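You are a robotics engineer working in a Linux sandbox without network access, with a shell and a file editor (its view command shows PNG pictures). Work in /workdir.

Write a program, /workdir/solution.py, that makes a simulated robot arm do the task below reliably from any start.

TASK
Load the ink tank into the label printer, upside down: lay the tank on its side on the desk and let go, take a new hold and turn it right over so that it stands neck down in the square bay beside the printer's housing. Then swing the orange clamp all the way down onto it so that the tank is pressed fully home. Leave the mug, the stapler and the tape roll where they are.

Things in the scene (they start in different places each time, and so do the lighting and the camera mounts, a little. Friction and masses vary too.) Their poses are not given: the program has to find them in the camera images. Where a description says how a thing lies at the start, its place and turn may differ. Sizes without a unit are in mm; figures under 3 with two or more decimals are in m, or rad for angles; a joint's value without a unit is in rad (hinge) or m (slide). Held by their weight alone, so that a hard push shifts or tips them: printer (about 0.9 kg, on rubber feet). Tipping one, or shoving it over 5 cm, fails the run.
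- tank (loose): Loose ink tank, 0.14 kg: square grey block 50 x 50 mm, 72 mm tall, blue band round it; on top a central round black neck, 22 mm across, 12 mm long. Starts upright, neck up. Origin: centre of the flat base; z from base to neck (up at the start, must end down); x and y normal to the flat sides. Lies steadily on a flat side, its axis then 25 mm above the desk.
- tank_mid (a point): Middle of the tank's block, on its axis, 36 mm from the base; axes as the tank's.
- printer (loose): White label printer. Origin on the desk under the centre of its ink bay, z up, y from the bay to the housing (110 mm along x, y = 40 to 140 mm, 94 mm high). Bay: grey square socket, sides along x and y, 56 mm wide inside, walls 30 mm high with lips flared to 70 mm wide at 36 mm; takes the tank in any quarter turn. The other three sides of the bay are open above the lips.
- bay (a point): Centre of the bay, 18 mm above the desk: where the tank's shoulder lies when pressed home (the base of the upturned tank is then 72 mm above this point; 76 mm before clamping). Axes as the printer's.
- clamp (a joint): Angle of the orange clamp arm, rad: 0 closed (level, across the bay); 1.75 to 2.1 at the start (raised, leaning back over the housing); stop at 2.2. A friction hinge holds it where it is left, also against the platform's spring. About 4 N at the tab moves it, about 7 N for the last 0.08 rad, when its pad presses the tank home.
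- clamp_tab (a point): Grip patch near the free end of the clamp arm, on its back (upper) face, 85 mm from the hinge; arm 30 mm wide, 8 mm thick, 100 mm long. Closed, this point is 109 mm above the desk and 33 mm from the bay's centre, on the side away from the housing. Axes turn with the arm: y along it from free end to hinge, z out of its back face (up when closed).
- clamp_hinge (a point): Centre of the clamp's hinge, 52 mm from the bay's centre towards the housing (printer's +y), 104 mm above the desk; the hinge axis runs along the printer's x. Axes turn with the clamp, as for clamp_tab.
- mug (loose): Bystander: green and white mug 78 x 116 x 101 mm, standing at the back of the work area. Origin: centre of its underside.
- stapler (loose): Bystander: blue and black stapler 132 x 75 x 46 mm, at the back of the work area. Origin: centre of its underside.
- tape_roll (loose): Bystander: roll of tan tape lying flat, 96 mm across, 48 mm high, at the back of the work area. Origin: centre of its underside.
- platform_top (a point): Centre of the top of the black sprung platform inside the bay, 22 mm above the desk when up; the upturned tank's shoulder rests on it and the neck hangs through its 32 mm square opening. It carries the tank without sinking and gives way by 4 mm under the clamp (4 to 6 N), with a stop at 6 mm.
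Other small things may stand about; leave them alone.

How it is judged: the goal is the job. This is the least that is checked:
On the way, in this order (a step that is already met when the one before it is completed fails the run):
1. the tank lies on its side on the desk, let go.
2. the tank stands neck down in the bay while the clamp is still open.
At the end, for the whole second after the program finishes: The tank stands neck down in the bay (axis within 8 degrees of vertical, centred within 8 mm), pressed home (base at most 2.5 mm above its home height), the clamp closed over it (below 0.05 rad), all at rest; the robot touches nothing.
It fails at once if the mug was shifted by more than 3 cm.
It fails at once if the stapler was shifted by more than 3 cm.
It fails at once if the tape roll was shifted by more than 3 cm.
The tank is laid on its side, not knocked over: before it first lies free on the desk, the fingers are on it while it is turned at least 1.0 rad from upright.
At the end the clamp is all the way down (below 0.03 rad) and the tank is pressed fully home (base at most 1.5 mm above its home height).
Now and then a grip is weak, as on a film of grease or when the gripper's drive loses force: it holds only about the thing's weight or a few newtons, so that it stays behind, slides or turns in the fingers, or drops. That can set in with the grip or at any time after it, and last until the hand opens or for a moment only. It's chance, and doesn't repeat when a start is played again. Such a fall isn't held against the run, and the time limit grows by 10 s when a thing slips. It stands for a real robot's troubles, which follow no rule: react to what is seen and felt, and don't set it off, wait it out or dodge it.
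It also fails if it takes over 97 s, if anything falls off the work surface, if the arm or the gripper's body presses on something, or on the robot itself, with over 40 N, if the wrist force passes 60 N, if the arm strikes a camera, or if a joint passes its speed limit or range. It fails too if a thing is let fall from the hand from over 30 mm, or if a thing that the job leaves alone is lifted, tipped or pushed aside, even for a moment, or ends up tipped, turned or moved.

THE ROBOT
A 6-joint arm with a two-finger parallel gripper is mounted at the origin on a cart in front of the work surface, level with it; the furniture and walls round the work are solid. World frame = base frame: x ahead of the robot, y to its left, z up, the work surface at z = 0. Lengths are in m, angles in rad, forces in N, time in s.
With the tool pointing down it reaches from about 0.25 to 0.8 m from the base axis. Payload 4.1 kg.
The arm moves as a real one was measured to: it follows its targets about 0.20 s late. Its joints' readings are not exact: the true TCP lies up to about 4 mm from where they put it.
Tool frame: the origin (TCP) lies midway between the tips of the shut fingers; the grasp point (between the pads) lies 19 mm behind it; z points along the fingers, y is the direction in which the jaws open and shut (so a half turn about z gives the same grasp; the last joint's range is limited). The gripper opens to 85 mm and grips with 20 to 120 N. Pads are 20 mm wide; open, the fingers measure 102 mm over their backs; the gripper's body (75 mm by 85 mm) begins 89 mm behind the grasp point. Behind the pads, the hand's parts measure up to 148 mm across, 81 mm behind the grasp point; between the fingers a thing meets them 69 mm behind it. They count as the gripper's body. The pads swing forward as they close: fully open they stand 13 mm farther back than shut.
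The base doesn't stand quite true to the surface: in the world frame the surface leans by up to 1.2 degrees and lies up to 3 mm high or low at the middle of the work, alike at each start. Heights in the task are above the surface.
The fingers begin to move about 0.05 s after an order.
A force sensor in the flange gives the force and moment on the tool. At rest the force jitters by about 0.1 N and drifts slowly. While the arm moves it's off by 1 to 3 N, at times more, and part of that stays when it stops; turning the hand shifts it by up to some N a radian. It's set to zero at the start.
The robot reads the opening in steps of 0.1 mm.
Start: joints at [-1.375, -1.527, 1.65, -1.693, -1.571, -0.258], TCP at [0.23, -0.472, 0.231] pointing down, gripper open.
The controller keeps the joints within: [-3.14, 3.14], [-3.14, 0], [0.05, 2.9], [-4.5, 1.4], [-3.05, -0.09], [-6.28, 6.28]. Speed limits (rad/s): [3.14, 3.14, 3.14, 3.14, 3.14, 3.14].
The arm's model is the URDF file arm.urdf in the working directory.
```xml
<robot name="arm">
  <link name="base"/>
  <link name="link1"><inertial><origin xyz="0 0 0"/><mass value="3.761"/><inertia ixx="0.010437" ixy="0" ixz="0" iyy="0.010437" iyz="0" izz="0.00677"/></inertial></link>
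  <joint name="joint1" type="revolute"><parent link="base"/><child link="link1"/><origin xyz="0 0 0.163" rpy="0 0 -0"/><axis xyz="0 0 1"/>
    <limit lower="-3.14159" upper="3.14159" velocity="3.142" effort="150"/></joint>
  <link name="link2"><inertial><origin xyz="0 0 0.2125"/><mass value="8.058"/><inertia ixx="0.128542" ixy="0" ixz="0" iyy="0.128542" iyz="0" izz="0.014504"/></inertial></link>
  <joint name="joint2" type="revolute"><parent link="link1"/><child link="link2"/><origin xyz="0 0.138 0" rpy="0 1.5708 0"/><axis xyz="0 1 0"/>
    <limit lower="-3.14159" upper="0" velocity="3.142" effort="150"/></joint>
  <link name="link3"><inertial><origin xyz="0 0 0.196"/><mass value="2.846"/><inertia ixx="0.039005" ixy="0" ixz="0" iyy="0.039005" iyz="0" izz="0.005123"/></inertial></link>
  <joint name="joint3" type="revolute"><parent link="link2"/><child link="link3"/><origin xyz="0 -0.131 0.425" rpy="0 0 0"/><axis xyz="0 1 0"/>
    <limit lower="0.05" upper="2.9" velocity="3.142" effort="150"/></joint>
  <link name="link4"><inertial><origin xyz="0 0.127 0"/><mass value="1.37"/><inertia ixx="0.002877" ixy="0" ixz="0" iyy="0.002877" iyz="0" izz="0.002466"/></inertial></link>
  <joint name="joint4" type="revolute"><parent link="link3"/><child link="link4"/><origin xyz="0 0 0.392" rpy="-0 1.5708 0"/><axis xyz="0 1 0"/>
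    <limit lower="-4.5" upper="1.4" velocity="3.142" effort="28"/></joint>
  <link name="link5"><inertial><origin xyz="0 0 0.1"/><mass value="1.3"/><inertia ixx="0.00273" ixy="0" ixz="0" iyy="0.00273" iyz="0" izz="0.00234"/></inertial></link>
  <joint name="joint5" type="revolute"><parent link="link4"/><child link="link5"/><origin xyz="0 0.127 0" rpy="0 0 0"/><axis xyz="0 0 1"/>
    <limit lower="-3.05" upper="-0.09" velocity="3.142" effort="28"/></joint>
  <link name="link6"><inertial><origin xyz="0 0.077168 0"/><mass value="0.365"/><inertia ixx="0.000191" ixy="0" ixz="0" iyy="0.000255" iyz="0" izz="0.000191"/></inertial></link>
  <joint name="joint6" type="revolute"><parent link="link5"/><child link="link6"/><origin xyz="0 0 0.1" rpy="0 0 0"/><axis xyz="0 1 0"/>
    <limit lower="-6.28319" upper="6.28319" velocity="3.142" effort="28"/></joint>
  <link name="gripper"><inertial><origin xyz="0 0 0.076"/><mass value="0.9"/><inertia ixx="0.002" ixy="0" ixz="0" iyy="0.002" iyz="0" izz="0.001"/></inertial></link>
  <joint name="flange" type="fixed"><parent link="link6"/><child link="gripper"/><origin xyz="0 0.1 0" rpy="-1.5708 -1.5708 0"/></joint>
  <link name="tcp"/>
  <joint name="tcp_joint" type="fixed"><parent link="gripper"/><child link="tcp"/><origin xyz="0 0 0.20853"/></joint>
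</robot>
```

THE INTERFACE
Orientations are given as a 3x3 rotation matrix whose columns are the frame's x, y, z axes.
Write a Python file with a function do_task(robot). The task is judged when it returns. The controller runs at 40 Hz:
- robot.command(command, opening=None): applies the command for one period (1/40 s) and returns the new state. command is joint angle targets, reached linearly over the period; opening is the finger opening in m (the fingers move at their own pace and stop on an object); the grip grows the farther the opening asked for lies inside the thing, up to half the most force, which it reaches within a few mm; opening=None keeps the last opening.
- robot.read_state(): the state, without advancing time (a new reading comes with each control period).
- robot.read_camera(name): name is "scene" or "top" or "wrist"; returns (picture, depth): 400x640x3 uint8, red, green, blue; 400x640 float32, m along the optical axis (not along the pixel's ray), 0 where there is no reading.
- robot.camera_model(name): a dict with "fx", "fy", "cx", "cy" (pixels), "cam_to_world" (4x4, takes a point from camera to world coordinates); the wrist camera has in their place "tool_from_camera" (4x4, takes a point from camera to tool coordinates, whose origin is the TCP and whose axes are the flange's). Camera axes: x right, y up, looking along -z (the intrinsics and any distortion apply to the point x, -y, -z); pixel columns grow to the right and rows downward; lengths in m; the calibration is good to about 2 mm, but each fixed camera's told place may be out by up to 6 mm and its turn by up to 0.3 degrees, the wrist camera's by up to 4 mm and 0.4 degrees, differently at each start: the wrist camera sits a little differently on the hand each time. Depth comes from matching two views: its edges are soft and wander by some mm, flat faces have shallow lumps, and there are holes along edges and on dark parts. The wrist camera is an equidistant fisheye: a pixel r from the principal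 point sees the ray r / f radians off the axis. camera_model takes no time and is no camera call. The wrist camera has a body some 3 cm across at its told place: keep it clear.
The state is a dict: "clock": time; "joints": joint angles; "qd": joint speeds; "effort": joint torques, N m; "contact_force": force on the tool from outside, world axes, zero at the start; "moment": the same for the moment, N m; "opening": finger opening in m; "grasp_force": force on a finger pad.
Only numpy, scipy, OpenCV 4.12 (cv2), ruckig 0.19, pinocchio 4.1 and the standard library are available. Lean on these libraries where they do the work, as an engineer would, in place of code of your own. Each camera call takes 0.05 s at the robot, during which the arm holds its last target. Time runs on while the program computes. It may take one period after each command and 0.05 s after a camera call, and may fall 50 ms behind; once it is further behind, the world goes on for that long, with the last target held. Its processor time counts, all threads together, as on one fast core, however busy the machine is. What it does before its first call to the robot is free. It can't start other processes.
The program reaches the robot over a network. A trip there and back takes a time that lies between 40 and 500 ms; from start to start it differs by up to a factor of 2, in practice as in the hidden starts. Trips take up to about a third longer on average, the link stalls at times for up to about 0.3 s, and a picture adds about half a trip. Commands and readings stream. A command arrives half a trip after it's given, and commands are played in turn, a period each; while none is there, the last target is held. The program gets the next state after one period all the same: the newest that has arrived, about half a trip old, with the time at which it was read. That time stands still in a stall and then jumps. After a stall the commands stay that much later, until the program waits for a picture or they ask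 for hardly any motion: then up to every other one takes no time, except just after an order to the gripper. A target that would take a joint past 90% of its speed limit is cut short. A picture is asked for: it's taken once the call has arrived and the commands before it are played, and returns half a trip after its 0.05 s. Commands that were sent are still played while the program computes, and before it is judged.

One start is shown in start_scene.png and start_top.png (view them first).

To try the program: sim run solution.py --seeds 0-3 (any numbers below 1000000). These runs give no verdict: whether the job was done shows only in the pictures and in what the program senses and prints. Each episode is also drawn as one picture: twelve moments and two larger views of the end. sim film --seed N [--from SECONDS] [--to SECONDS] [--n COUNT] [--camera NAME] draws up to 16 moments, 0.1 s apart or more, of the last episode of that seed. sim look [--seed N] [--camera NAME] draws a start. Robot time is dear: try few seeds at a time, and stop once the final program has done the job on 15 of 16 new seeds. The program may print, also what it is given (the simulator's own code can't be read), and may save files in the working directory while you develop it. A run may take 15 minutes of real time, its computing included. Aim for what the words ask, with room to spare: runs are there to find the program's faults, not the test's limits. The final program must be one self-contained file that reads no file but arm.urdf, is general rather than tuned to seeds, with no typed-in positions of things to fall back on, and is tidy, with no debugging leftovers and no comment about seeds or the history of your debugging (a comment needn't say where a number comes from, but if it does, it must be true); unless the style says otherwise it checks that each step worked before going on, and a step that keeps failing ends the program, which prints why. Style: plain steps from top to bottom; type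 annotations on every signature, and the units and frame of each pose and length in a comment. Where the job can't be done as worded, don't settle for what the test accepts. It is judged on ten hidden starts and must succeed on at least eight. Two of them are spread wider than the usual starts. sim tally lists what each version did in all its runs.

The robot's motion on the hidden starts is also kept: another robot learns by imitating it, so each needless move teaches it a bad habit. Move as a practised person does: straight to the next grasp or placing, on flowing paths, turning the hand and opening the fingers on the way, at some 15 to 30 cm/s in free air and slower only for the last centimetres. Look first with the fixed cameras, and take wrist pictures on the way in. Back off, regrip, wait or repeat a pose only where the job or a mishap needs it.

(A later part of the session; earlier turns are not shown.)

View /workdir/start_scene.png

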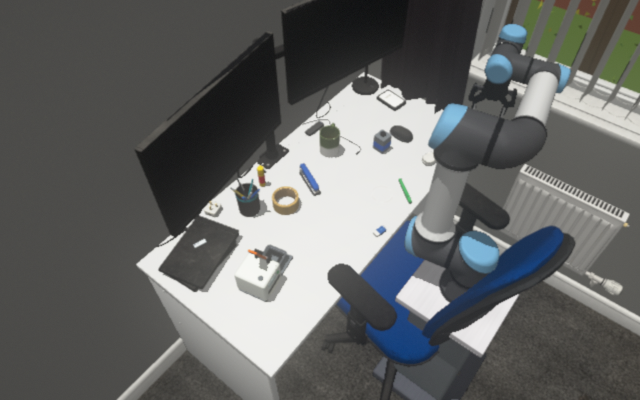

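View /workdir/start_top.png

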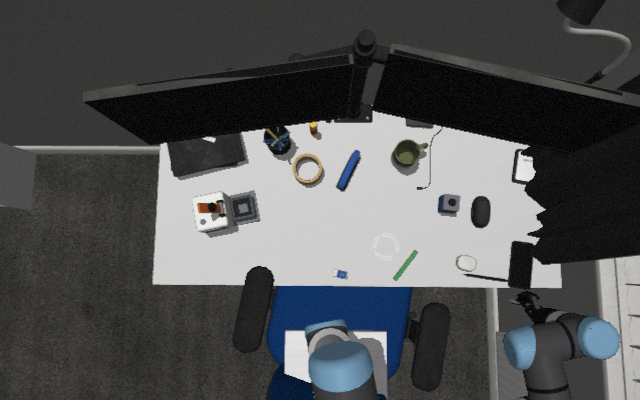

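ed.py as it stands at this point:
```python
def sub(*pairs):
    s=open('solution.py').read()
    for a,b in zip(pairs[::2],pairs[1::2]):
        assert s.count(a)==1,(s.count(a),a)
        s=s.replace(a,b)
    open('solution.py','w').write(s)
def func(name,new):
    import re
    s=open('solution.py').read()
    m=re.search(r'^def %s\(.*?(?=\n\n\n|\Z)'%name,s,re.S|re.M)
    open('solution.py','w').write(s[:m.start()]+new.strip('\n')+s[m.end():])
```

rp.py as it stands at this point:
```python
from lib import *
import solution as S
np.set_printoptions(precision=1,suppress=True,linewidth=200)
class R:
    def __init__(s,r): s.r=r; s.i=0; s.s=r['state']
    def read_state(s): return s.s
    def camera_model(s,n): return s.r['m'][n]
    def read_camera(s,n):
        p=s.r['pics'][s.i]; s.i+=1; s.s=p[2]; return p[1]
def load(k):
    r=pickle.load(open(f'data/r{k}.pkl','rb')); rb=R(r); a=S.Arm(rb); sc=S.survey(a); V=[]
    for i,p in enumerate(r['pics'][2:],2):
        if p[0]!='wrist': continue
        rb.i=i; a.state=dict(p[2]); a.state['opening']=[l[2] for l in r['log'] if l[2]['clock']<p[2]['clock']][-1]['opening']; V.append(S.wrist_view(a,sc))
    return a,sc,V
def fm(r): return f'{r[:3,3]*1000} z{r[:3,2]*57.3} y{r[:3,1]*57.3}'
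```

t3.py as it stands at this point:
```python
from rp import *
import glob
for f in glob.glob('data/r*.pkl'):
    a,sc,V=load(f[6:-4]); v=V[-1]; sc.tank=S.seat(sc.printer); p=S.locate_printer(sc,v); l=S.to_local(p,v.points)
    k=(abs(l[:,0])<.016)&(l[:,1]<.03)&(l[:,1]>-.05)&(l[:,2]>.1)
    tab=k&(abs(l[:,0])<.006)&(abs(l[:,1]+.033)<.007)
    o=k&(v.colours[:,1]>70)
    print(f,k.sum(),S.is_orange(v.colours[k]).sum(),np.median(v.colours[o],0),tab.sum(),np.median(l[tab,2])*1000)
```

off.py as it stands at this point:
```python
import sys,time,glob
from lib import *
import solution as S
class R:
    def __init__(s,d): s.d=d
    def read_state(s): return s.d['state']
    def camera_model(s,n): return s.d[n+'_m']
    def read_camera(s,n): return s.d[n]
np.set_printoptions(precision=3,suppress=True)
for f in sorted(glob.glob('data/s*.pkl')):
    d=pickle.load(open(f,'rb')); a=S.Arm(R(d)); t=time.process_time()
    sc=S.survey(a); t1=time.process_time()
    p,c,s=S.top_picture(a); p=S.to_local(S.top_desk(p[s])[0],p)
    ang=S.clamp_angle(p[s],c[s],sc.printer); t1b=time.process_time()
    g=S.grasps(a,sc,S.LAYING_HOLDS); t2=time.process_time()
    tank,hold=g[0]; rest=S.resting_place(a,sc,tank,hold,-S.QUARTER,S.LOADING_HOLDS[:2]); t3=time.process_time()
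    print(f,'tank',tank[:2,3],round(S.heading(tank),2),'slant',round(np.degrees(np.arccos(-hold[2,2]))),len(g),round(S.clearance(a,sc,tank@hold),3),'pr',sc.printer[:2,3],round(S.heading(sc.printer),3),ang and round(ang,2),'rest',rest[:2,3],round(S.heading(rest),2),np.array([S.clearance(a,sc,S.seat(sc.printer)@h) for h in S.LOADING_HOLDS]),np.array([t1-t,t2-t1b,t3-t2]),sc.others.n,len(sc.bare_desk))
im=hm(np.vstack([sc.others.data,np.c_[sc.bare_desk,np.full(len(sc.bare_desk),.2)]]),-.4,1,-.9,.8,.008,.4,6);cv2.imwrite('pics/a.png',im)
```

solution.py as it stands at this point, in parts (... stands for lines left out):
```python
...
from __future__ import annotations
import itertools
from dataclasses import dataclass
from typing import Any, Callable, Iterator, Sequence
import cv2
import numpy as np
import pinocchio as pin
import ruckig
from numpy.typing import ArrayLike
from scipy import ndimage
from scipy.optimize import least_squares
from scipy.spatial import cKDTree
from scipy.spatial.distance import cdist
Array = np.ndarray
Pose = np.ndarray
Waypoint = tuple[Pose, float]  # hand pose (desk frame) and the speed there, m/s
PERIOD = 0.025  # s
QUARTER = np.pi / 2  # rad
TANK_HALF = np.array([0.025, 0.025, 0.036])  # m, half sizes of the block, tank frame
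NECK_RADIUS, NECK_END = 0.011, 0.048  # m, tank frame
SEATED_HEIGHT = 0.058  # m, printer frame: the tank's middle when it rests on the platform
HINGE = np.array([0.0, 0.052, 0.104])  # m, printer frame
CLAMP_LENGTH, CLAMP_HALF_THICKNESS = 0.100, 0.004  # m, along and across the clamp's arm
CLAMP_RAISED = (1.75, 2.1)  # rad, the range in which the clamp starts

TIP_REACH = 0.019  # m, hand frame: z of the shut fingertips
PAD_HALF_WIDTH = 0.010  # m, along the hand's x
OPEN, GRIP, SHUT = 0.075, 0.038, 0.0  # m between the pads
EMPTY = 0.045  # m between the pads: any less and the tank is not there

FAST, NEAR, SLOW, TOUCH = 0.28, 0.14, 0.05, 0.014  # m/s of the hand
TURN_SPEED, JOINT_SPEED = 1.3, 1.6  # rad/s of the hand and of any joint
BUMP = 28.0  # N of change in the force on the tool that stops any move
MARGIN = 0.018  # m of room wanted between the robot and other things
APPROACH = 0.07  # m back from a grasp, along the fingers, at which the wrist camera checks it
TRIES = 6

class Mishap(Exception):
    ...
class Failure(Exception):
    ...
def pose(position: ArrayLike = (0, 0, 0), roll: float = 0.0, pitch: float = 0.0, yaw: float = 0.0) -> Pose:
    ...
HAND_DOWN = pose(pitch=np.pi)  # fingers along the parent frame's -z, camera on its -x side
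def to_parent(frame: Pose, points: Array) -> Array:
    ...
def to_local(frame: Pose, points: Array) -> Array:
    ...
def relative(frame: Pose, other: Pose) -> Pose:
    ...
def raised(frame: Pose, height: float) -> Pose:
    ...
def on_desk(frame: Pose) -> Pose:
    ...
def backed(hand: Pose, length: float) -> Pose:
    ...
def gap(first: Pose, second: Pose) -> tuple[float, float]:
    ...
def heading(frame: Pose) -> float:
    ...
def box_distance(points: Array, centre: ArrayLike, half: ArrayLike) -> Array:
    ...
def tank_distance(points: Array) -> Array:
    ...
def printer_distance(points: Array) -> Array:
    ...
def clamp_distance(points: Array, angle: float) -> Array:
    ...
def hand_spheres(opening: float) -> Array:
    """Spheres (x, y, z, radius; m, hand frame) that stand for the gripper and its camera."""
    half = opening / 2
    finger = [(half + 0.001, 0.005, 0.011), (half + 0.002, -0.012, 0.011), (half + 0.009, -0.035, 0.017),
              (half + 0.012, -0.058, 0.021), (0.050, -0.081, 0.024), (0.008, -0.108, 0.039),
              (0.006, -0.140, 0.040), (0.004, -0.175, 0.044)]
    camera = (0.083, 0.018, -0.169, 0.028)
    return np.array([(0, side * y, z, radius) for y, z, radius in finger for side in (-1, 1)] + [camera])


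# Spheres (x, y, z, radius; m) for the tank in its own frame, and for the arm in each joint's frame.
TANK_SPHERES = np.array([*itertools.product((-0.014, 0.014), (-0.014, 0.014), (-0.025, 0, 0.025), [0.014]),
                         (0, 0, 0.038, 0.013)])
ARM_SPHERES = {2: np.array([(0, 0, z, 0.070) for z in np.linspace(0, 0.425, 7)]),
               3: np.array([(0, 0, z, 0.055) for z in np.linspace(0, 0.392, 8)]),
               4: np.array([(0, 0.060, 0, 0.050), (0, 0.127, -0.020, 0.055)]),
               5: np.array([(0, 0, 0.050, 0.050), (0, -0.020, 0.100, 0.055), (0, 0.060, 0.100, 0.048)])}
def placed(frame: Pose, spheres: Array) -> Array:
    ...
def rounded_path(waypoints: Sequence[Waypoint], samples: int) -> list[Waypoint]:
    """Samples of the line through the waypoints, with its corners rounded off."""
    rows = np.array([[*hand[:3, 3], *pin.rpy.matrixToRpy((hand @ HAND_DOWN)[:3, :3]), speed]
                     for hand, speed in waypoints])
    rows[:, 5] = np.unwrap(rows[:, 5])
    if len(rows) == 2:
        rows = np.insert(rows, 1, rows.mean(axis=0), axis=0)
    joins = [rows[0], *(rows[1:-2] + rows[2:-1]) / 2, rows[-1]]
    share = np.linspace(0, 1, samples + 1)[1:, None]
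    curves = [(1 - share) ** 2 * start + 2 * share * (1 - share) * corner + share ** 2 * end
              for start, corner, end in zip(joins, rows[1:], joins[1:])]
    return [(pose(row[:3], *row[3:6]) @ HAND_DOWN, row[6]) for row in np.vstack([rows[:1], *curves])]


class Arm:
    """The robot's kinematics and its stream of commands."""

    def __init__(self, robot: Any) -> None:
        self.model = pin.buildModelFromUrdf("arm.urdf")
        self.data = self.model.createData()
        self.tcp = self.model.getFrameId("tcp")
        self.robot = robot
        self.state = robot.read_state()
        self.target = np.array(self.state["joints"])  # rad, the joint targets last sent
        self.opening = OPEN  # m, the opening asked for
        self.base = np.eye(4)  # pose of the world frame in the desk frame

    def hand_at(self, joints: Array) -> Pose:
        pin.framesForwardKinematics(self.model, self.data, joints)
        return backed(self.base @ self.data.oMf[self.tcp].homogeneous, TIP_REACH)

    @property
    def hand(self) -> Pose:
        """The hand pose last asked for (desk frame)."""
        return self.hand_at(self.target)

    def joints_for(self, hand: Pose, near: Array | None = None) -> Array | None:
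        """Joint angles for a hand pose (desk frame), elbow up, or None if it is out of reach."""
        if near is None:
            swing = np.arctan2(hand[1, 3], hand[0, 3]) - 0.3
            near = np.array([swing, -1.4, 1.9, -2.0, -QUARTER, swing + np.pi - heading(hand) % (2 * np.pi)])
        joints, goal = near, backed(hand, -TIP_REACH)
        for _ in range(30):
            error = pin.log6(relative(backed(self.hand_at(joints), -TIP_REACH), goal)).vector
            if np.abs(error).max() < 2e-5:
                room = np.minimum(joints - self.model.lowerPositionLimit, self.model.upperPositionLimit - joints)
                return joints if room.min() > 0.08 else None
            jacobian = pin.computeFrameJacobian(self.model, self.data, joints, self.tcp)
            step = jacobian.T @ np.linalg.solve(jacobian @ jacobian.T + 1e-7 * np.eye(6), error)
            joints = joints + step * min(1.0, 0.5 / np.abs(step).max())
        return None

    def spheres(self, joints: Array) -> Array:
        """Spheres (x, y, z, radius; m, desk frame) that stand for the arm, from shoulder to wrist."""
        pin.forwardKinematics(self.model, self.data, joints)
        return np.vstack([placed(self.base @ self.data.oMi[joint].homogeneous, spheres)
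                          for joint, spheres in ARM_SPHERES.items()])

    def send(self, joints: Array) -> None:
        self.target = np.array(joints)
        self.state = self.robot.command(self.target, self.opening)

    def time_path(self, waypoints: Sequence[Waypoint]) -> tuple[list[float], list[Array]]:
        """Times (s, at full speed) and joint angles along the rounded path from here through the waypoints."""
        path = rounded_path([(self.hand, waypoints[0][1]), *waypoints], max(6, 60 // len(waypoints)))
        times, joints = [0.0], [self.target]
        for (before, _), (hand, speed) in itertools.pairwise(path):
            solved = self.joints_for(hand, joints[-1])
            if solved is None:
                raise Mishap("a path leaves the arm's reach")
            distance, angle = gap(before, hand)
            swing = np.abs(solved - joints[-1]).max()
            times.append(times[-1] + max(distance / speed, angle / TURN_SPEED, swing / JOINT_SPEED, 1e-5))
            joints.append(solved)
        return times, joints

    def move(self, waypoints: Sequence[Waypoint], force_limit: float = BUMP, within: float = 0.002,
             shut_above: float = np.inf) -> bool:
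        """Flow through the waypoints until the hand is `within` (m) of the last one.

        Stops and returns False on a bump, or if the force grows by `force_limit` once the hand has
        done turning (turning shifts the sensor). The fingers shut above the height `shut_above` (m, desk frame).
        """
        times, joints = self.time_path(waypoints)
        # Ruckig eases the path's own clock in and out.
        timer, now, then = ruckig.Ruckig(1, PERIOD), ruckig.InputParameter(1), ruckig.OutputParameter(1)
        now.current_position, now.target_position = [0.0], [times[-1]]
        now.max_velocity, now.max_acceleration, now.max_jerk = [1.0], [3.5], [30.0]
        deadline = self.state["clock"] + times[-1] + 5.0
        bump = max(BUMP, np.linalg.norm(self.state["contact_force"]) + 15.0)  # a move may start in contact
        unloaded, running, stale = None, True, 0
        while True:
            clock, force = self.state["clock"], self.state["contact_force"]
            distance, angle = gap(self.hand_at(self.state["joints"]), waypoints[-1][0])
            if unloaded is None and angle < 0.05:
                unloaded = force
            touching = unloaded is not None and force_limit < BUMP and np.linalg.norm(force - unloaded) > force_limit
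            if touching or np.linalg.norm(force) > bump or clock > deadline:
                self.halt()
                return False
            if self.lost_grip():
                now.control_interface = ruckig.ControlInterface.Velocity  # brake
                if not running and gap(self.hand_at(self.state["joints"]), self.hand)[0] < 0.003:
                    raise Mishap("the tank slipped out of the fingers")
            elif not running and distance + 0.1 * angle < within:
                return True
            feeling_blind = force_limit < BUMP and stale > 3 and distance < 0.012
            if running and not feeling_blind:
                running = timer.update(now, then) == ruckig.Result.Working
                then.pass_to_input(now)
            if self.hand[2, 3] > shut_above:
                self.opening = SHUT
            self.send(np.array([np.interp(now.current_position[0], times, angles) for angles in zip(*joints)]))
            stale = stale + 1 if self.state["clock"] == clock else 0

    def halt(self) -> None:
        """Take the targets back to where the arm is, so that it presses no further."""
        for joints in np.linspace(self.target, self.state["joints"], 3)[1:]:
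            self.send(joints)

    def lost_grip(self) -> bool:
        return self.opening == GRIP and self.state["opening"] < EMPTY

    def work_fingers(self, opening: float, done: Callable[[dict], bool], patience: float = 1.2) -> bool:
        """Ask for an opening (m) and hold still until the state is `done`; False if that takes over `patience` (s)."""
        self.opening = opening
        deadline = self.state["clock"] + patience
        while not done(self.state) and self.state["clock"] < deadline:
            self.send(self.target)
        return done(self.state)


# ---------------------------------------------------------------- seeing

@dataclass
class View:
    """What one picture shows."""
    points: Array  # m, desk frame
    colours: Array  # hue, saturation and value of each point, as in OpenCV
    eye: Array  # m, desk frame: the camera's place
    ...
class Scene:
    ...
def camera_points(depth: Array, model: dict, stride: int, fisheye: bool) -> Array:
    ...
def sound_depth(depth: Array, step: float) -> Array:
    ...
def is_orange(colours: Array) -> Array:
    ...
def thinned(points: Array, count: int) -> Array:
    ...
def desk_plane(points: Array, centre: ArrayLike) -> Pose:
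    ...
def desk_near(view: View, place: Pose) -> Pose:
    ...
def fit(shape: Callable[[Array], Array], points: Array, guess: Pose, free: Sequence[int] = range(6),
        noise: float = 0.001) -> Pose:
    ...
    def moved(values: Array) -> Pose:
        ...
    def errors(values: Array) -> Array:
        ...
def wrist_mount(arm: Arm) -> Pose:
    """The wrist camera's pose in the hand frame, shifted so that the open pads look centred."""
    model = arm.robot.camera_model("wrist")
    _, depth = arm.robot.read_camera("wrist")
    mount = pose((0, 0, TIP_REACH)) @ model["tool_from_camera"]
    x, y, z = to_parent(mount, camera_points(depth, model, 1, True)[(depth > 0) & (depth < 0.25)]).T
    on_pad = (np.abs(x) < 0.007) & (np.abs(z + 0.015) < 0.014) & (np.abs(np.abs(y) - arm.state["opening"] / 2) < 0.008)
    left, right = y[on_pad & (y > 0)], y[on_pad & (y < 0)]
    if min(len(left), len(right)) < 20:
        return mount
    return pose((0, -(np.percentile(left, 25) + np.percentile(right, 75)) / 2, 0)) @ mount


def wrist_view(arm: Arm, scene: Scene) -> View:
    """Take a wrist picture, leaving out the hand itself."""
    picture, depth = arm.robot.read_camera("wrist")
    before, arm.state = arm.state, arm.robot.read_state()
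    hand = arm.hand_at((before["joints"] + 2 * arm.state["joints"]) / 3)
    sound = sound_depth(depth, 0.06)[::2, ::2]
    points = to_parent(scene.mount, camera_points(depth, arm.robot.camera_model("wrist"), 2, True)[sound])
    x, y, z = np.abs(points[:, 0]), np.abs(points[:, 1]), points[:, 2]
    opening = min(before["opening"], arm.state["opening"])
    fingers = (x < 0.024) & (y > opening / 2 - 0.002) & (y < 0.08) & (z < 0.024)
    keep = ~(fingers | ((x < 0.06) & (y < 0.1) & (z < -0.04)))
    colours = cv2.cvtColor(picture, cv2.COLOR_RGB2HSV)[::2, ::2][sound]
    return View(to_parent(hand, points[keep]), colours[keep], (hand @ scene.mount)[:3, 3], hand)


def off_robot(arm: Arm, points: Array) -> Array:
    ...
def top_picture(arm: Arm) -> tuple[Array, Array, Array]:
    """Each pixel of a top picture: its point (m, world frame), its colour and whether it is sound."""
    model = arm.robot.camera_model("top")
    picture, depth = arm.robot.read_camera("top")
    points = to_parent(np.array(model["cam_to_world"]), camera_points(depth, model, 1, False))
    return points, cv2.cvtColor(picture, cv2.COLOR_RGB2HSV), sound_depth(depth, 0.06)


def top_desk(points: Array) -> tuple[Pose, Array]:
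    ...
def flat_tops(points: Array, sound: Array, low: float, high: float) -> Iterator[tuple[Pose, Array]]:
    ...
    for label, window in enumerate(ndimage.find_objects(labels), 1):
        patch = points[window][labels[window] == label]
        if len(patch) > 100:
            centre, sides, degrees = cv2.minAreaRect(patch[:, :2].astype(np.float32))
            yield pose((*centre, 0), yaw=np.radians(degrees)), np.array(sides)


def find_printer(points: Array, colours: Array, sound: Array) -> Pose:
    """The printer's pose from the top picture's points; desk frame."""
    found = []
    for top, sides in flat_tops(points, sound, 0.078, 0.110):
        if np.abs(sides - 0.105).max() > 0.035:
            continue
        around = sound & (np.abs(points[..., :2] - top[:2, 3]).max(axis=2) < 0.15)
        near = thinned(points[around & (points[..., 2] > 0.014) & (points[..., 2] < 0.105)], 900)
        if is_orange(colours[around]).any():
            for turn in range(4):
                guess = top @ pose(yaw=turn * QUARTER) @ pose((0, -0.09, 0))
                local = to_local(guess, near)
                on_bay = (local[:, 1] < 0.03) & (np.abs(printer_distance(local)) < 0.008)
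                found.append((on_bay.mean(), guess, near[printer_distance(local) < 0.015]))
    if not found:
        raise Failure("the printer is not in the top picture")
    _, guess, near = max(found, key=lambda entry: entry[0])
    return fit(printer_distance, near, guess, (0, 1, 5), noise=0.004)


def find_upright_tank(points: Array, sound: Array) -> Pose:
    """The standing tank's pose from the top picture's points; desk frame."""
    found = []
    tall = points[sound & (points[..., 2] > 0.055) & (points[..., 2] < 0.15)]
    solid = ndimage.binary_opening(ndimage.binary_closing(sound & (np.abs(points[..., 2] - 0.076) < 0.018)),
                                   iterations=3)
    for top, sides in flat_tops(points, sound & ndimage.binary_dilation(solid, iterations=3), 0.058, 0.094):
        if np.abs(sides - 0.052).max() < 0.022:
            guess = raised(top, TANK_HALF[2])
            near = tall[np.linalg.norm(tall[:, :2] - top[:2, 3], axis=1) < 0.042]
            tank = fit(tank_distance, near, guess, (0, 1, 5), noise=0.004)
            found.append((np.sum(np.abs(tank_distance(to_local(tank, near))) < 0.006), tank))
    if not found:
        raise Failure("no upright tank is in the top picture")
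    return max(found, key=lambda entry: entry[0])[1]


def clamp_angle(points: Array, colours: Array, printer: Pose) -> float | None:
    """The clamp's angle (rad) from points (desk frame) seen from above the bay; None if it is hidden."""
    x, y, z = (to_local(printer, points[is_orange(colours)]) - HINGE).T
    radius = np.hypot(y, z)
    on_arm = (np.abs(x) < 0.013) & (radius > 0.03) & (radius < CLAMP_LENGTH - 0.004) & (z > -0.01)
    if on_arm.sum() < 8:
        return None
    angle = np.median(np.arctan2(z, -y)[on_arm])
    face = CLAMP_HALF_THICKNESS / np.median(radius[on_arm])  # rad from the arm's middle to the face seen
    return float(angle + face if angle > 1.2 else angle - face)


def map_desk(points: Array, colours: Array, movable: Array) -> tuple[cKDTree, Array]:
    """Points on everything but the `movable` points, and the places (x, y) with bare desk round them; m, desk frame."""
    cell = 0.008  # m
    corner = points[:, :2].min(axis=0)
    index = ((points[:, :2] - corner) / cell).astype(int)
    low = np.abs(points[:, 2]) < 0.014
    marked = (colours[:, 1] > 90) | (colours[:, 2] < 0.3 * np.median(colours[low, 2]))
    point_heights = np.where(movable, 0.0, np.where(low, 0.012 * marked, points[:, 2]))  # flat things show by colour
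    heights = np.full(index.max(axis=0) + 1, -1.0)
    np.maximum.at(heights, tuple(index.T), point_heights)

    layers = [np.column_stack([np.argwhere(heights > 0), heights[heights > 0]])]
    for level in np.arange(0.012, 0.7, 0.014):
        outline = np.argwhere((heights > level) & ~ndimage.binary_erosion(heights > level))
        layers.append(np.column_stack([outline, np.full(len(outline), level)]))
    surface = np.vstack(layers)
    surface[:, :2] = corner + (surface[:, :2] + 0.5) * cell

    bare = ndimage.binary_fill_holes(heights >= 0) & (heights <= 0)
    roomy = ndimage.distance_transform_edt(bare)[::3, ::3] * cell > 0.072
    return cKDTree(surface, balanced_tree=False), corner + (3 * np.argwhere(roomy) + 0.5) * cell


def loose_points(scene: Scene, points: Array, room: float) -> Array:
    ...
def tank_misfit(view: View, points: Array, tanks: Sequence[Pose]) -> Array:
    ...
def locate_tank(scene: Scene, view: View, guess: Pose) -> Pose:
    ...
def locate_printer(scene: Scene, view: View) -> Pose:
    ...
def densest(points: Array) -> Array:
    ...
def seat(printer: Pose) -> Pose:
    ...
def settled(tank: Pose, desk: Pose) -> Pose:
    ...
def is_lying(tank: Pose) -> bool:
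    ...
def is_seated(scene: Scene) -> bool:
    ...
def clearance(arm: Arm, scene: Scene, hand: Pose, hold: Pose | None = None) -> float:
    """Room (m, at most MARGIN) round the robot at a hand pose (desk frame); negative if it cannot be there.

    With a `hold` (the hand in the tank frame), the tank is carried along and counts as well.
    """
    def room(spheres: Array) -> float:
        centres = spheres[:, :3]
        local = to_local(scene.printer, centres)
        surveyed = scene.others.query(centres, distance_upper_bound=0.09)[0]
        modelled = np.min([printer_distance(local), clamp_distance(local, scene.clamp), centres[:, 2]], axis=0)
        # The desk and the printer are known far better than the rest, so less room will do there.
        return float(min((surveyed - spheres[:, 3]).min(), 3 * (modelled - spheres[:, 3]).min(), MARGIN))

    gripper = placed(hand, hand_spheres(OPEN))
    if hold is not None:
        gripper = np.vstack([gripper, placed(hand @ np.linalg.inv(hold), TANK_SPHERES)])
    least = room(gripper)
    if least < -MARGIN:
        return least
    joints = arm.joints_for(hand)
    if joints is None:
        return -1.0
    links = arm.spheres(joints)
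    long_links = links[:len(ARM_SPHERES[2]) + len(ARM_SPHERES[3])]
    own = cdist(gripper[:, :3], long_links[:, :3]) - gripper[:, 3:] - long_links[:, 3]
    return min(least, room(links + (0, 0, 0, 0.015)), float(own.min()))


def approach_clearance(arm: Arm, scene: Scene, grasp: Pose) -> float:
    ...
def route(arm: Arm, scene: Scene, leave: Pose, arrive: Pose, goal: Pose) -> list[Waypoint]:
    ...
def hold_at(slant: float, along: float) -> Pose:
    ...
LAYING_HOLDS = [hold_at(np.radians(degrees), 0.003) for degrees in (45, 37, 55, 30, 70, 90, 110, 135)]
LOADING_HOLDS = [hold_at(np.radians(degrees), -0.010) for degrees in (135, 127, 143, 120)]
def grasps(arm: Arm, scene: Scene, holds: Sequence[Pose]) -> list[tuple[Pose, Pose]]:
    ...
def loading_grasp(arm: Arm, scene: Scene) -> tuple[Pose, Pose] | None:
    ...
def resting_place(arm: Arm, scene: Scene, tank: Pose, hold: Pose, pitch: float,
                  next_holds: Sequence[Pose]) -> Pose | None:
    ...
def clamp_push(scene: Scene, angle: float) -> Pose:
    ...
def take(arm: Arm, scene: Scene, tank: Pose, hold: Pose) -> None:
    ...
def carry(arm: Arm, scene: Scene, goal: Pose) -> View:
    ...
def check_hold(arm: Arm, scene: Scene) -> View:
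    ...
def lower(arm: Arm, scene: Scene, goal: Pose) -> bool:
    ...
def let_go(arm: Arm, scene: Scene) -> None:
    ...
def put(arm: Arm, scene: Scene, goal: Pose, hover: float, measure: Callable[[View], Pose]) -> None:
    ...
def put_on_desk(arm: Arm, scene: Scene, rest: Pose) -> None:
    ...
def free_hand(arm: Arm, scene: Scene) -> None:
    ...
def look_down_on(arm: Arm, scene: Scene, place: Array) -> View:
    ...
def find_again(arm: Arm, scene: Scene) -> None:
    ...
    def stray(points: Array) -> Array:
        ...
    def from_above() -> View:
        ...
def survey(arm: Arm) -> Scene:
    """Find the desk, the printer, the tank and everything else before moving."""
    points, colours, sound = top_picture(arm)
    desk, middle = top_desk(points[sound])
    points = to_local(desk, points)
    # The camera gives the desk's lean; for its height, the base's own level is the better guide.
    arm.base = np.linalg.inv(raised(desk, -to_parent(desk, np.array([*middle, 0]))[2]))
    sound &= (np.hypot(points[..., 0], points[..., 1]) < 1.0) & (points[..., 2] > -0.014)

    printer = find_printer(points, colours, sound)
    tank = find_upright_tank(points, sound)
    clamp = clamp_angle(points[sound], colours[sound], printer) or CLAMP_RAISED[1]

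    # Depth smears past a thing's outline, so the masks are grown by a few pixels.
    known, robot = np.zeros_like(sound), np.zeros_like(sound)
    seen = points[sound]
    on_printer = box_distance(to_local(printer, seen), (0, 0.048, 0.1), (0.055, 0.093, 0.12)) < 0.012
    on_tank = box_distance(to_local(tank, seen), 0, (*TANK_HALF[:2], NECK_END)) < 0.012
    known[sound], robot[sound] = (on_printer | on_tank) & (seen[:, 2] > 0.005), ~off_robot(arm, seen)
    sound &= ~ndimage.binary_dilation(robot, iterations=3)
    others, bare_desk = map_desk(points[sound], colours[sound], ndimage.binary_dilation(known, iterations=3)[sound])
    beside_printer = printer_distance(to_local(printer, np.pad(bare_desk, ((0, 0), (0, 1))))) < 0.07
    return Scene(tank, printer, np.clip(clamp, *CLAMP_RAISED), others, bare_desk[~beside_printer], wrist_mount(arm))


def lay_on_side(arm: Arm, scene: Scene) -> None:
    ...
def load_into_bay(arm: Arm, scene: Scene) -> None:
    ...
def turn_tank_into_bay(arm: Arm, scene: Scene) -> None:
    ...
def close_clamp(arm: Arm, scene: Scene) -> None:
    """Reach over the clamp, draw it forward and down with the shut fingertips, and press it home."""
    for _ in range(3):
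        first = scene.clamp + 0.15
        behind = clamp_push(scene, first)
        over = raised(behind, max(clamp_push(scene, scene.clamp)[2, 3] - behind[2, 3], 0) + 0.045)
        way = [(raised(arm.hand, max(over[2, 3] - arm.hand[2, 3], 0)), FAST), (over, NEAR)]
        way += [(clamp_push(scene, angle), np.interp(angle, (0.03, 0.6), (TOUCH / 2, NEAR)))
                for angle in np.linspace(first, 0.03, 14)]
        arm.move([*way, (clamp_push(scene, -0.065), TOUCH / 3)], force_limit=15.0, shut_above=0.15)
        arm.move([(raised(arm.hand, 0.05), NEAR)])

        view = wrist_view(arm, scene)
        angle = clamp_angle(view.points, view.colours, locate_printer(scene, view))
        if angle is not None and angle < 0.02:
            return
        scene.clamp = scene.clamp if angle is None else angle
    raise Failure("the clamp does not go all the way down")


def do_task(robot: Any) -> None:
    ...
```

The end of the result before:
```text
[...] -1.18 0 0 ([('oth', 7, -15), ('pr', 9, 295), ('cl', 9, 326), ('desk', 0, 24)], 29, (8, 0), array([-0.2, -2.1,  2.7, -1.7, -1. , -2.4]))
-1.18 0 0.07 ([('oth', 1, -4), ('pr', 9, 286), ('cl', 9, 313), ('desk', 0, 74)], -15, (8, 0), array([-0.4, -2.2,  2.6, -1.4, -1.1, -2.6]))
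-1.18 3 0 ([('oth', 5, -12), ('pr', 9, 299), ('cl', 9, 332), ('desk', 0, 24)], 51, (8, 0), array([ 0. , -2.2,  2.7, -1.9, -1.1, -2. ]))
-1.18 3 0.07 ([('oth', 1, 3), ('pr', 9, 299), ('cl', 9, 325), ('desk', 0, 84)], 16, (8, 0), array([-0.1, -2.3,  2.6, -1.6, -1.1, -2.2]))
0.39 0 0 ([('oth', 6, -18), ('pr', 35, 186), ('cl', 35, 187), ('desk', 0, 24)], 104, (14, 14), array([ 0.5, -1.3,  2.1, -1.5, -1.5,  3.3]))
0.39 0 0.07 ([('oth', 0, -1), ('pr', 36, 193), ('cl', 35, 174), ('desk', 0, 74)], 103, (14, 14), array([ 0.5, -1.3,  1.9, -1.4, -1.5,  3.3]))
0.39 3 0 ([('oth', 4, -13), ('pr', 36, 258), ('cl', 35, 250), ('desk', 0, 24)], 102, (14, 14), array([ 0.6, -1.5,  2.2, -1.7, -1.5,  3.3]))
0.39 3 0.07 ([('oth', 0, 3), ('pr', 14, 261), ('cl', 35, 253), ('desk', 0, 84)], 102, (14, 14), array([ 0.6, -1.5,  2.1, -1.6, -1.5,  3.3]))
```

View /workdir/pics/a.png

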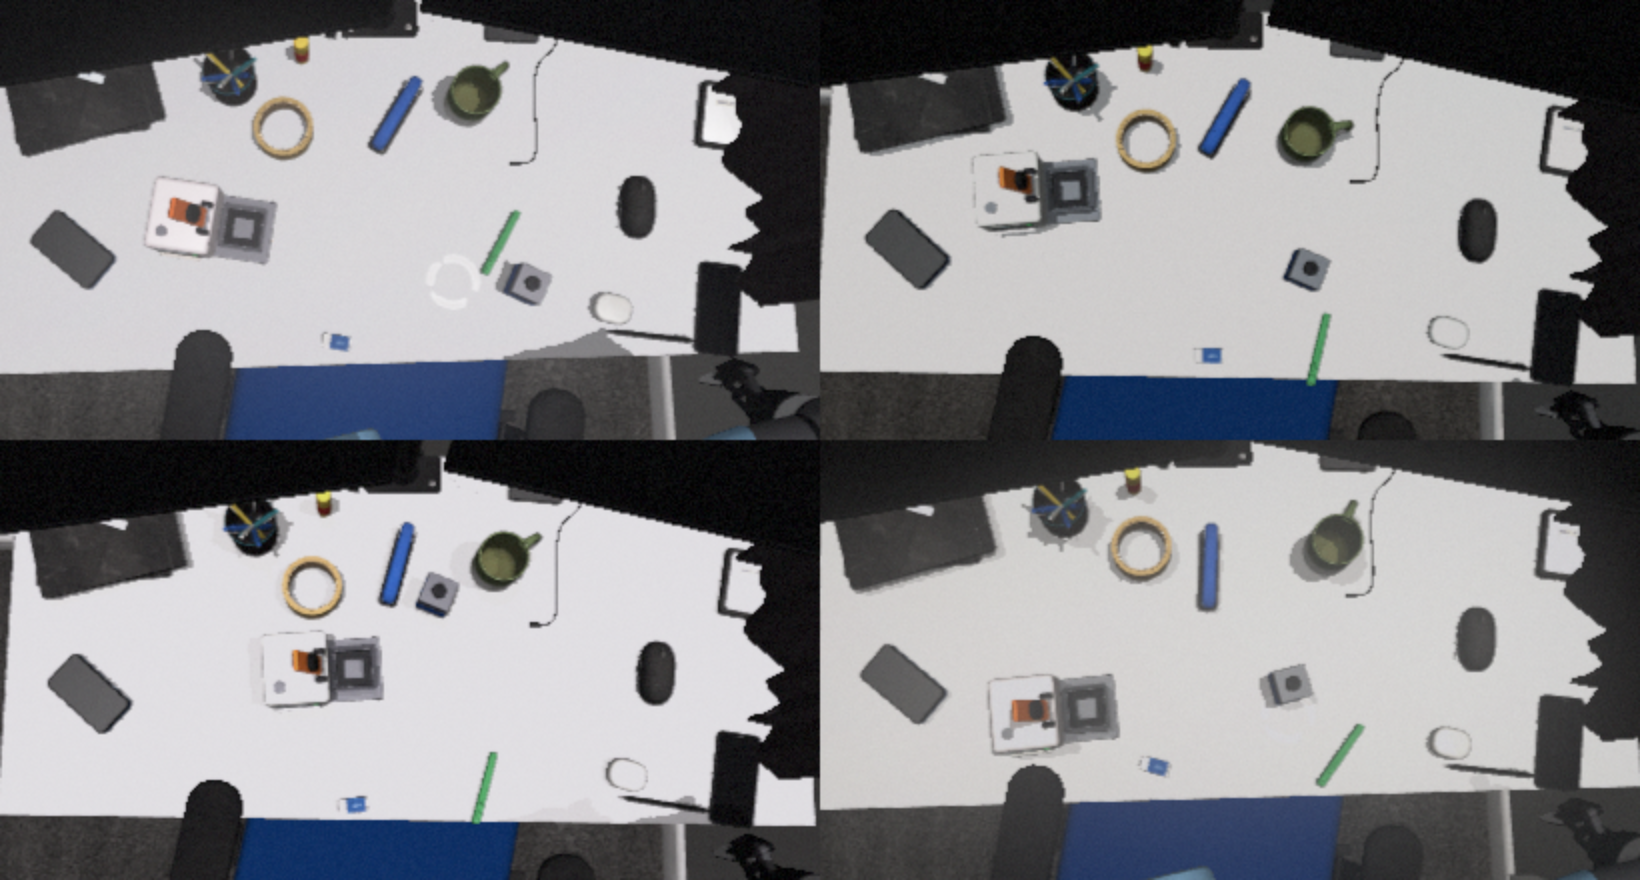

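```bash
cd /workdir; export OMP_NUM_THREADS=1; python3 - <<'E'
from ed import *
import re
func('find_printer','''
def find_printer(points: Array, sound: Array) -> Pose:
    """The printer's pose from the top picture's points (desk frame): a housing with the bay on one side."""
    found = []
    low = points[sound & (points[..., 2] > 0.014) & (points[..., 2] < 0.105)]
    for top, sides in flat_tops(points, sound, 0.078, 0.110):
        if np.abs(sides - 0.105).max() < 0.035:
            near = low[np.abs(low[:, :2] - top[:2, 3]).max(axis=1) < 0.15]
            for turn in range(4):
                guess = top @ pose(yaw=turn * QUARTER) @ pose((0, -0.09, 0))
                local = to_local(guess, near)
                distance = np.abs(printer_distance(local))
                found.append((np.sum((local[:, 1] < 0.03) & (distance < 0.008)), guess, near[distance < 0.015]))
    on_bay, guess, near = max(found, key=lambda entry: entry[0], default=(0, None, None))
    if on_bay < 50:
        raise Failure("the printer is not in the top picture")
    return fit(printer_distance, thinned(near, 900), guess, (0, 1, 5), noise=0.004)
''')
func('find_upright_tank','''
def find_upright_tank(points: Array, colours: Array, sound: Array) -> Pose:
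    """The tank's pose from the top picture's points (desk frame): a lone square top with a dark middle."""
    found = []
    seen, brightness = points[sound], colours[sound][:, 2]
    for top, sides in flat_tops(points, sound, 0.058, 0.094):
        if np.abs(sides - 0.052).max() < 0.022:
            radius = np.linalg.norm(seen[:, :2] - top[:2, 3], axis=1)
            on_top = (radius < 0.042) & (np.abs(seen[:, 2] - 0.076) < 0.02)
            around = seen[(radius > 0.045) & (radius < 0.07), 2]
            dark = on_top & (radius < 0.016) & (brightness < 0.75 * np.median(brightness[on_top]))
            found.append((np.sum(around < 0.014) + 20 * dark.sum(), top, seen[on_top]))
    if not found:
        raise Failure("no upright tank is in the top picture")
    _, top, near = max(found, key=lambda entry: entry[0])
    return fit(tank_distance, near, raised(top, TANK_HALF[2]), (0, 1, 5), noise=0.004)
''')
func('clamp_angle','''
def clamp_angle(points: Array, printer: Pose) -> float | None:
    """The clamp's angle (rad) from points (desk frame) seen from above the bay; None if it is hidden."""
    x, y, z = (to_local(printer, points) - HINGE).T
    radius, angles = np.hypot(y, z), np.arctan2(z, -y)
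    free_end = (np.abs(x) < 0.012) & (radius > 0.068) & (radius < CLAMP_LENGTH - 0.004)
    free_end &= (angles > -0.05) & (angles < CLAMP_RAISED[1] + 0.2)
    if free_end.sum() < 3:
        return None
    angle = np.median(angles[free_end])
    face = CLAMP_HALF_THICKNESS / np.median(radius[free_end])  # rad from the arm's middle to the face seen
    return float(angle + face if angle > 1.2 else angle - face)
''')
s=open('solution.py').read()
s=re.sub(r'def is_orange.*?\n\n\n','',s,flags=re.S,count=1)
open('solution.py','w').write(s)
sub("find_printer(points, colours, sound)","find_printer(points, sound)","find_upright_tank(points, sound)","find_upright_tank(points, colours, sound)",
"clamp_angle(points[sound], colours[sound], printer)","clamp_angle(points.reshape(-1, 3), printer)",
"clamp_angle(view.points, view.colours, ","clamp_angle(view.points, ",
"    colours: Array  # hue, saturation and value of each point, as in OpenCV\n","",
"    colours = cv2.cvtColor(picture, cv2.COLOR_RGB2HSV)[::2, ::2][sound]\n","","points[keep]), colours[keep], (hand","points[keep]), (hand",
'    picture, depth = arm.robot.read_camera("wrist")','    _, depth = arm.robot.read_camera("wrist")',
"its colour and whether","its HSV colour and whether",
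"marked = (colours[:, 1] > 90) | (colours[:, 2] < 0.3 * np.median(colours[low, 2]))","_, saturation, brightness = np.median(colours[low], axis=0)\n    marked = (colours[:, 1] > saturation + 55) | (colours[:, 2] < 0.3 * brightness)",
"4: np.array([(0, 0.060, 0, 0.050), (0, 0.127, -0.020, 0.055)]),","4: np.array([(0, 0.035, 0, 0.050), (0, 0.070, 0, 0.050), (0, 0.127, -0.020, 0.055)]),",
'''    long_links = links[:len(ARM_SPHERES[2]) + len(ARM_SPHERES[3])]
    own = cdist(gripper[:, :3], long_links[:, :3]) - gripper[:, 3:] - long_links[:, 3]
    return min(least, room(links + (0, 0, 0, 0.015)), float(own.min()))''','''    inner = links[:-len(ARM_SPHERES[5])]
    own = cdist(gripper[:, :3], inner[:, :3]) - gripper[:, 3:] - inner[:, 3]
    return min(least, room(links + (0, 0, 0, 0.015)), float(own.min()) + 0.008)''',
'''        way += [(clamp_push(scene, angle), np.interp(angle, (0.03, 0.6), (TOUCH / 2, NEAR)))
                for angle in np.linspace(first, 0.03, 14)]
        arm.move([*way, (clamp_push(scene, -0.065), TOUCH / 3)], force_limit=15.0, shut_above=0.15)
        arm.move([(raised(arm.hand, 0.05), NEAR)])
''','''        # The path runs a little past the closed clamp, at a creep, and ends when the stop is felt.
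        way += [(clamp_push(scene, angle), np.interp(angle, (0.0, 0.05, 0.5), (CREEP, TOUCH, NEAR)))
                for angle in (*np.linspace(first, 0.1, 12), 0.04, 0.0, -0.02, -0.065)]
        arm.move(way, force_limit=15.0, shut_above=0.15)
        arm.move([(raised(arm.hand, 0.05), NEAR)], force_limit=np.inf)
''',
"FAST, NEAR, SLOW, TOUCH = 0.28, 0.14, 0.05, 0.014","FAST, NEAR, SLOW, TOUCH, CREEP = 0.28, 0.14, 0.05, 0.014, 0.0035",
'''bump = max(BUMP, np.linalg''','''bump = max(BUMP, force_limit, np.linalg''')
E
sed -i 's/clamp_angle(p\[s\],c\[s\],/clamp_angle(p.reshape(-1,3),/' off.py; python3 off.py | cut -c6-190
cat > t5.py <<'E'
from rp import *
import glob
for f in glob.glob('data/r*.pkl'):
    a,sc,V=load(f[6:-4]); v=V[-1]; sc.tank=S.seat(sc.printer); r=a.robot.r; m=9;mo=9
    for c,o,s in r['log'][::3]:
        q=s['joints']; h=a.hand_at(q); cam=S.to_parent(h,np.array([.083,.018,-.169])); l=S.to_local(a.base@a.data.oMi[4].homogeneous,cam)
        m=min(m,np.linalg.norm(l-[0,np.clip(l[1],-.02,.127),0]))
        sp=np.vstack([S.placed(h,S.hand_spheres(s['opening'])),a.spheres(q)]); mo=min(mo,(sc.others.query(sp[:,:3])[0]-sp[:,3]).min())
    print(f,round(S.clamp_angle(v.points,S.locate_printer(sc,v)),4),'cam-wrist1 axis',round(m*1000),'others',round(mo*1000))
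E
python3 t5.py
```

```text
s0.pkl tank [ 0.561 -0.242] 3.07 slant 45 9 0.018 pr [0.531 0.102] -0.255 2.03 rest [ 0.503 -0.064] 2.1 [0.018 0.018 0.018 0.018] [0.165 0.023 0.002] 39568 113
s1.pkl tank [ 0.537 -0.056] 1.88 slant 45 11 0.018 pr [0.504 0.205] 0.244 1.85 rest [0.524 0.04 ] 1.81 [0.018 0.018 0.018 0.018] [0.156 0.025 0.013] 41102 110
s10.pkl tank [ 0.404 -0.267] 1.14 slant 30 11 0.018 pr [0.51  0.177] -0.144 1.94 rest [0.447 0.052] 1.03 [0.018 0.018 0.018 0.018] [0.144 0.022 0.273] 41363 96
s11.pkl tank [ 0.529 -0.358] 1.97 slant 45 8 0.018 pr [0.389 0.26 ] -0.221 1.81 rest [ 0.463 -0.044] 1.74 [0.015 0.011 0.017 0.004] [0.159 0.026 0.003] 40504 165
s12.pkl tank [ 0.557 -0.298] 1.96 slant 45 8 0.015 pr [0.393 0.233] -0.147 1.89 rest [ 0.464 -0.035] 1.82 [0.018 0.017 0.018 0.016] [0.15  0.024 0.003] 40054 200
s13.pkl tank [ 0.455 -0.138] 1.9 slant 45 14 0.018 pr [0.432 0.309] -0.11 1.79 rest [0.457 0.037] 1.85 [0.018 0.018 0.018 0.018] [0.142 0.024 0.079] 38286 167
s14.pkl tank [ 0.485 -0.107] 1.52 slant 37 11 0.018 pr [0.6   0.215] 0.185 1.96 rest [0.54  0.013] 1.76 [0.018 0.018 0.018 0.018] [0.149 0.023 0.031] 40106 145
s15.pkl tank [ 0.412 -0.234] 1.2 slant 30 10 0.018 pr [0.402 0.159] -0.218 2.0 rest [0.463 0.016] 0.96 [0.018 0.018 0.018 0.018] [0.136 0.022 0.033] 39271 135
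s16.pkl tank [ 0.576 -0.055] 1.38 slant 30 10 0.018 pr [0.472 0.047] -0.046 1.96 rest [ 0.536 -0.116] 1.53 [0.018 0.018 0.018 0.018] [0.136 0.024 0.055] 40106 112
s17.pkl tank [ 0.508 -0.275] 1.92 slant 45 10 0.018 pr [0.517 0.174] -0.044 1.85 rest [ 0.458 -0.092] 1.92 [0.018 0.018 0.018 0.018] [0.137 0.026 0.019] 39129 96
s18.pkl tank [ 0.488 -0.155] 1.83 slant 45 13 0.018 pr [0.47  0.238] -0.181 2.09 rest [0.496 0.02 ] 1.78 [0.018 0.018 0.018 0.018] [0.133 0.024 0.013] 39469 144
s19.pkl tank [ 0.586 -0.174] 1.58 slant 45 10 0.018 pr [0.498 0.099] -0.237 1.87 rest [ 0.541 -0.065] 1.73 [0.018 0.018 0.018 0.018] [0.133 0.021 0.052] 40214 103
s2.pkl tank [ 0.525 -0.249] 1.41 slant 45 9 0.018 pr [0.573 0.132] -0.183 1.98 rest [ 0.524 -0.063] 1.78 [0.018 0.018 0.018 0.018] [0.147 0.023 0.08 ] 40090 116
s20.pkl tank [ 0.53  -0.224] 2.2 slant 45 9 0.018 pr [0.401 0.212] 0.03 1.91 rest [0.458 0.005] 1.99 [0.018 0.018 0.018 0.018] [0.133 0.025 0.002] 39629 183
s21.pkl tank [ 0.578 -0.244] 1.69 slant 45 10 0.018 pr [0.447 0.213] -0.207 2.02 rest [ 0.508 -0.036] 1.76 [0.018 0.018 0.018 0.018] [0.138 0.021 0.023] 41821 171
s22.pkl tank [ 0.644 -0.109] 2.83 slant 45 4 0.008 pr [0.526 0.023] 0.09 1.93 rest [ 0.516 -0.117] 2.05 [0.018 0.018 0.018 0.018] [0.127 0.021 0.011] 40061 121
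s23.pkl tank [ 0.484 -0.34 ] 1.47 slant 45 8 0.018 pr [0.576 0.162] -0.192 1.97 rest [ 0.529 -0.101] 1.77 [0.018 0.018 0.018 0.018] [0.139 0.026 0.093] 42109 146
s24.pkl tank [ 0.579 -0.227] 3.06 slant 45 5 0.018 pr [0.393 0.243] -0.004 1.97 rest [0.494 0.014] 2.35 [0.017 0.015 0.018 0.013] [0.142 0.022 0.002] 39772 196
s25.pkl tank [ 0.375 -0.242] 2.37 slant 37 12 0.018 pr [0.478 0.015] -0.057 1.78 rest [ 0.479 -0.121] 1.91 [0.018 0.018 0.018 0.018] [0.152 0.025 0.004] 40515 117
s26.pkl tank [ 0.561 -0.096] 1.63 slant 37 11 0.018 pr [0.419 0.173] 0.121 2.04 rest [ 0.495 -0.035] 1.69 [0.018 0.018 0.018 0.018] [0.146 0.024 0.067] 40891 154
s27.pkl tank [ 0.633 -0.345] 2.65 slant 45 4 0.013 pr [0.51  0.096] -0.079 2.1 rest [ 0.544 -0.127] 1.88 [0.018 0.018 0.018 0.018] [0.142 0.021 0.008] 40759 108
s28.pkl tank [ 0.498 -0.05 ] 1.79 slant 45 11 0.018 pr [0.45  0.294] -0.254 1.77 rest [0.473 0.124] 2.1 [0.018 0.018 0.018 0.018] [0.139 0.024 0.261] 40083 145
s29.pkl tank [ 0.594 -0.292] 2.62 slant 45 6 0.018 pr [0.499 0.104] -0.091 1.83 rest [ 0.498 -0.054] 1.87 [0.018 0.018 0.018 0.018] [0.138 0.022 0.002] 40171 88
s3.pkl tank [ 0.545 -0.265] 1.98 slant 45 8 0.018 pr [0.521 0.067] 0.091 1.81 rest [ 0.532 -0.104] 1.66 [0.018 0.018 0.018 0.018] [0.139 0.026 0.004] 38346 107
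s30.pkl tank [ 0.488 -0.33 ] 2.66 slant 45 7 0.018 pr [0.59  0.076] 0.063 2.03 rest [ 0.525 -0.118] 2.03 [0.018 0.018 0.018 0.018] [0.139 0.026 0.002] 40939 134
s31.pkl tank [ 0.522 -0.218] 2.31 slant 45 10 0.018 pr [0.561 0.154] -0.02 1.98 rest [ 0.533 -0.033] 1.94 [0.018 0.018 0.018 0.018] [0.14  0.025 0.002] 40806 123
s32.pkl tank [ 0.568 -0.018] 1.86 slant 45 11 0.017 pr [0.423 0.242] -0.097 1.99 rest [0.504 0.053] 1.87 [0.018 0.018 0.018 0.018] [0.145 0.024 0.082] 41663 150
s33.pkl tank [ 0.559 -0.125] 1.64 slant 45 12 0.018 pr [0.558 0.175] -0.13 1.97 rest [0.545 0.033] 1.83 [0.018 0.018 0.018 0.018] [0.14  0.024 0.046] 40278 116
s34.pkl tank [ 0.463 -0.168] 1.67 slant 45 13 0.018 pr [0.429 0.15 ] 0.083 1.96 rest [ 0.439 -0.069] 1.65 [0.018 0.018 0.018 0.018] [0.146 0.024 0.049] 40334 146
s35.pkl tank [ 0.388 -0.174] 1.86 slant 45 16 0.018 pr [0.477 0.068] 0.215 1.79 rest [ 0.438 -0.066] 1.79 [0.018 0.018 0.018 0.018] [0.14  0.024 0.003] 41050 116
s36.pkl tank [ 0.604 -0.118] 1.58 slant 37 8 0.018 pr [0.431 0.129] -0.037 2.01 rest [0.516 0.006] 1.93 [0.018 0.018 0.018 0.018] [0.139 0.021 0.079] 40662 132
s37.pkl tank [ 0.464 -0.186] 2.77 slant 45 10 0.018 pr [0.585 0.193] 0.127 1.87 rest [0.507 0.011] 2.09 [0.018 0.018 0.018 0.018] [0.131 0.024 0.004] 41052 142
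s38.pkl tank [ 0.564 -0.17 ] 1.75 slant 45 8 0.018 pr [0.512 0.111] 0.071 2.07 rest [ 0.533 -0.051] 1.64 [0.018 0.018 0.018 0.018] [0.137 0.023 0.01 ] 40763 108
s39.pkl tank [ 0.432 -0.251] 2.24 slant 45 13 0.018 pr [0.494 0.226] -0.082 1.98 rest [ 0.458 -0.   ] 1.88 [0.018 0.018 0.018 0.018] [0.135 0.026 0.003] 39201 160
s4.pkl tank [ 0.6   -0.171] 2.02 slant 45 8 0.018 pr [0.521 0.099] -0.236 1.97 rest [ 0.549 -0.053] 1.73 [0.018 0.018 0.018 0.018] [0.148 0.023 0.006] 40395 113
s40.pkl tank [ 0.482 -0.279] 1.33 slant 45 10 0.018 pr [0.461 0.224] -0.233 2.02 rest [ 0.479 -0.031] 1.73 [0.018 0.018 0.018 0.018] [0.143 0.026 0.117] 39521 180
s41.pkl tank [ 0.406 -0.193] 2.73 slant 37 10 0.018 pr [0.58  0.281] 0.149 2.07 rest [0.502 0.039] 2.11 [0.018 0.018 0.018 0.015] [0.153 0.024 0.002] 40991 192
s42.pkl tank [ 0.553 -0.256] 2.54 slant 45 8 0.018 pr [0.518 0.091] 0.124 1.77 rest [ 0.499 -0.091] 2.09 [0.018 0.018 0.018 0.018] [0.142 0.025 0.007] 40733 88
s43.pkl tank [ 0.449 -0.195] 2.87 slant 37 9 0.018 pr [0.413 0.147] 0.207 1.97 rest [ 0.456 -0.017] 2.17 [0.018 0.018 0.018 0.018] [0.139 0.025 0.002] 41105 146
s44.pkl tank [ 0.488 -0.144] 1.96 slant 45 13 0.018 pr [0.482 0.05 ] 0.247 1.83 rest [ 0.453 -0.098] 1.82 [0.018 0.018 0.018 0.018] [0.139 0.026 0.019] 37973 116
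s45.pkl tank [ 0.66  -0.203] 2.86 slant 45 7 0.018 pr [0.51  0.092] 0.14 1.93 rest [ 0.517 -0.024] 2.1 [0.018 0.018 0.018 0.018] [0.141 0.023 0.008] 39681 61
s46.pkl tank [ 0.541 -0.308] 1.36 slant 45 8 0.018 pr [0.455 0.131] 0.07 2.06 rest [ 0.499 -0.092] 1.64 [0.018 0.018 0.018 0.018] [0.146 0.025 0.004] 38412 113
s47.pkl tank [ 0.626 -0.163] 1.86 slant 45 8 0.018 pr [0.512 0.227] -0.183 2.1 rest [0.542 0.029] 1.78 [0.018 0.018 0.018 0.018] [0.144 0.022 0.004] 37074 155
s48.pkl tank [ 0.637 -0.106] 2.37 slant 30 7 0.018 pr [0.476 0.071] 0.115 1.99 rest [ 0.477 -0.047] 2.08 [0.018 0.018 0.018 0.018] [0.147 0.02  0.015] 40049 107
s49.pkl tank [ 0.545 -0.17 ] 1.83 slant 45 10 0.018 pr [0.501 0.201] 0.092 2.02 rest [0.512 0.021] 2.06 [0.018 0.018 0.018 0.018] [0.141 0.024 0.076] 40211 140
s5.pkl tank [ 0.468 -0.151] 2.69 slant 45 10 0.018 pr [0.44  0.241] -0.107 1.78 rest [0.464 0.045] 2.25 [0.018 0.018 0.018 0.018] [0.151 0.024 0.002] 40747 158
s6.pkl tank [ 0.421 -0.187] 1.96 slant 45 15 0.018 pr [0.592 0.125] -0.045 2.11 rest [ 0.504 -0.026] 1.92 [0.018 0.018 0.018 0.018] [0.139 0.025 0.002] 40625 138
s7.pkl tank [ 0.48  -0.311] 1.47 slant 45 9 0.018 pr [0.591 0.118] -0.103 1.88 rest [ 0.492 -0.055] 1.86 [0.018 0.018 0.018 0.018] [0.14  0.024 0.032] 38823 84
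data/r0.382279.pkl 0.0147 cam-wrist1 axis 108 others 30
data/r0.381007.pkl 0.0143 cam-wrist1 axis 130 others 21
data/r0.382114.pkl 0.0151 cam-wrist1 axis 115 others 23
data/r0.367022.pkl 0.0147 cam-wrist1 axis 101 others 37
data/r0.380789.pkl 0.0136 cam-wrist1 axis 102 others 37
data/r0.354967.pkl 0.0144 cam-wrist1 axis 147 others 43
data/r0.356245.pkl 0.0163 cam-wrist1 axis 110 others 15
data/r0.382984.pkl 0.0119 cam-wrist1 axis 108 others 17
data/r0.365141.pkl 0.0108 cam-wrist1 axis 120 others 33
data/r0.357362.pkl 0.0147 cam-wrist1 axis 128 others 34
```

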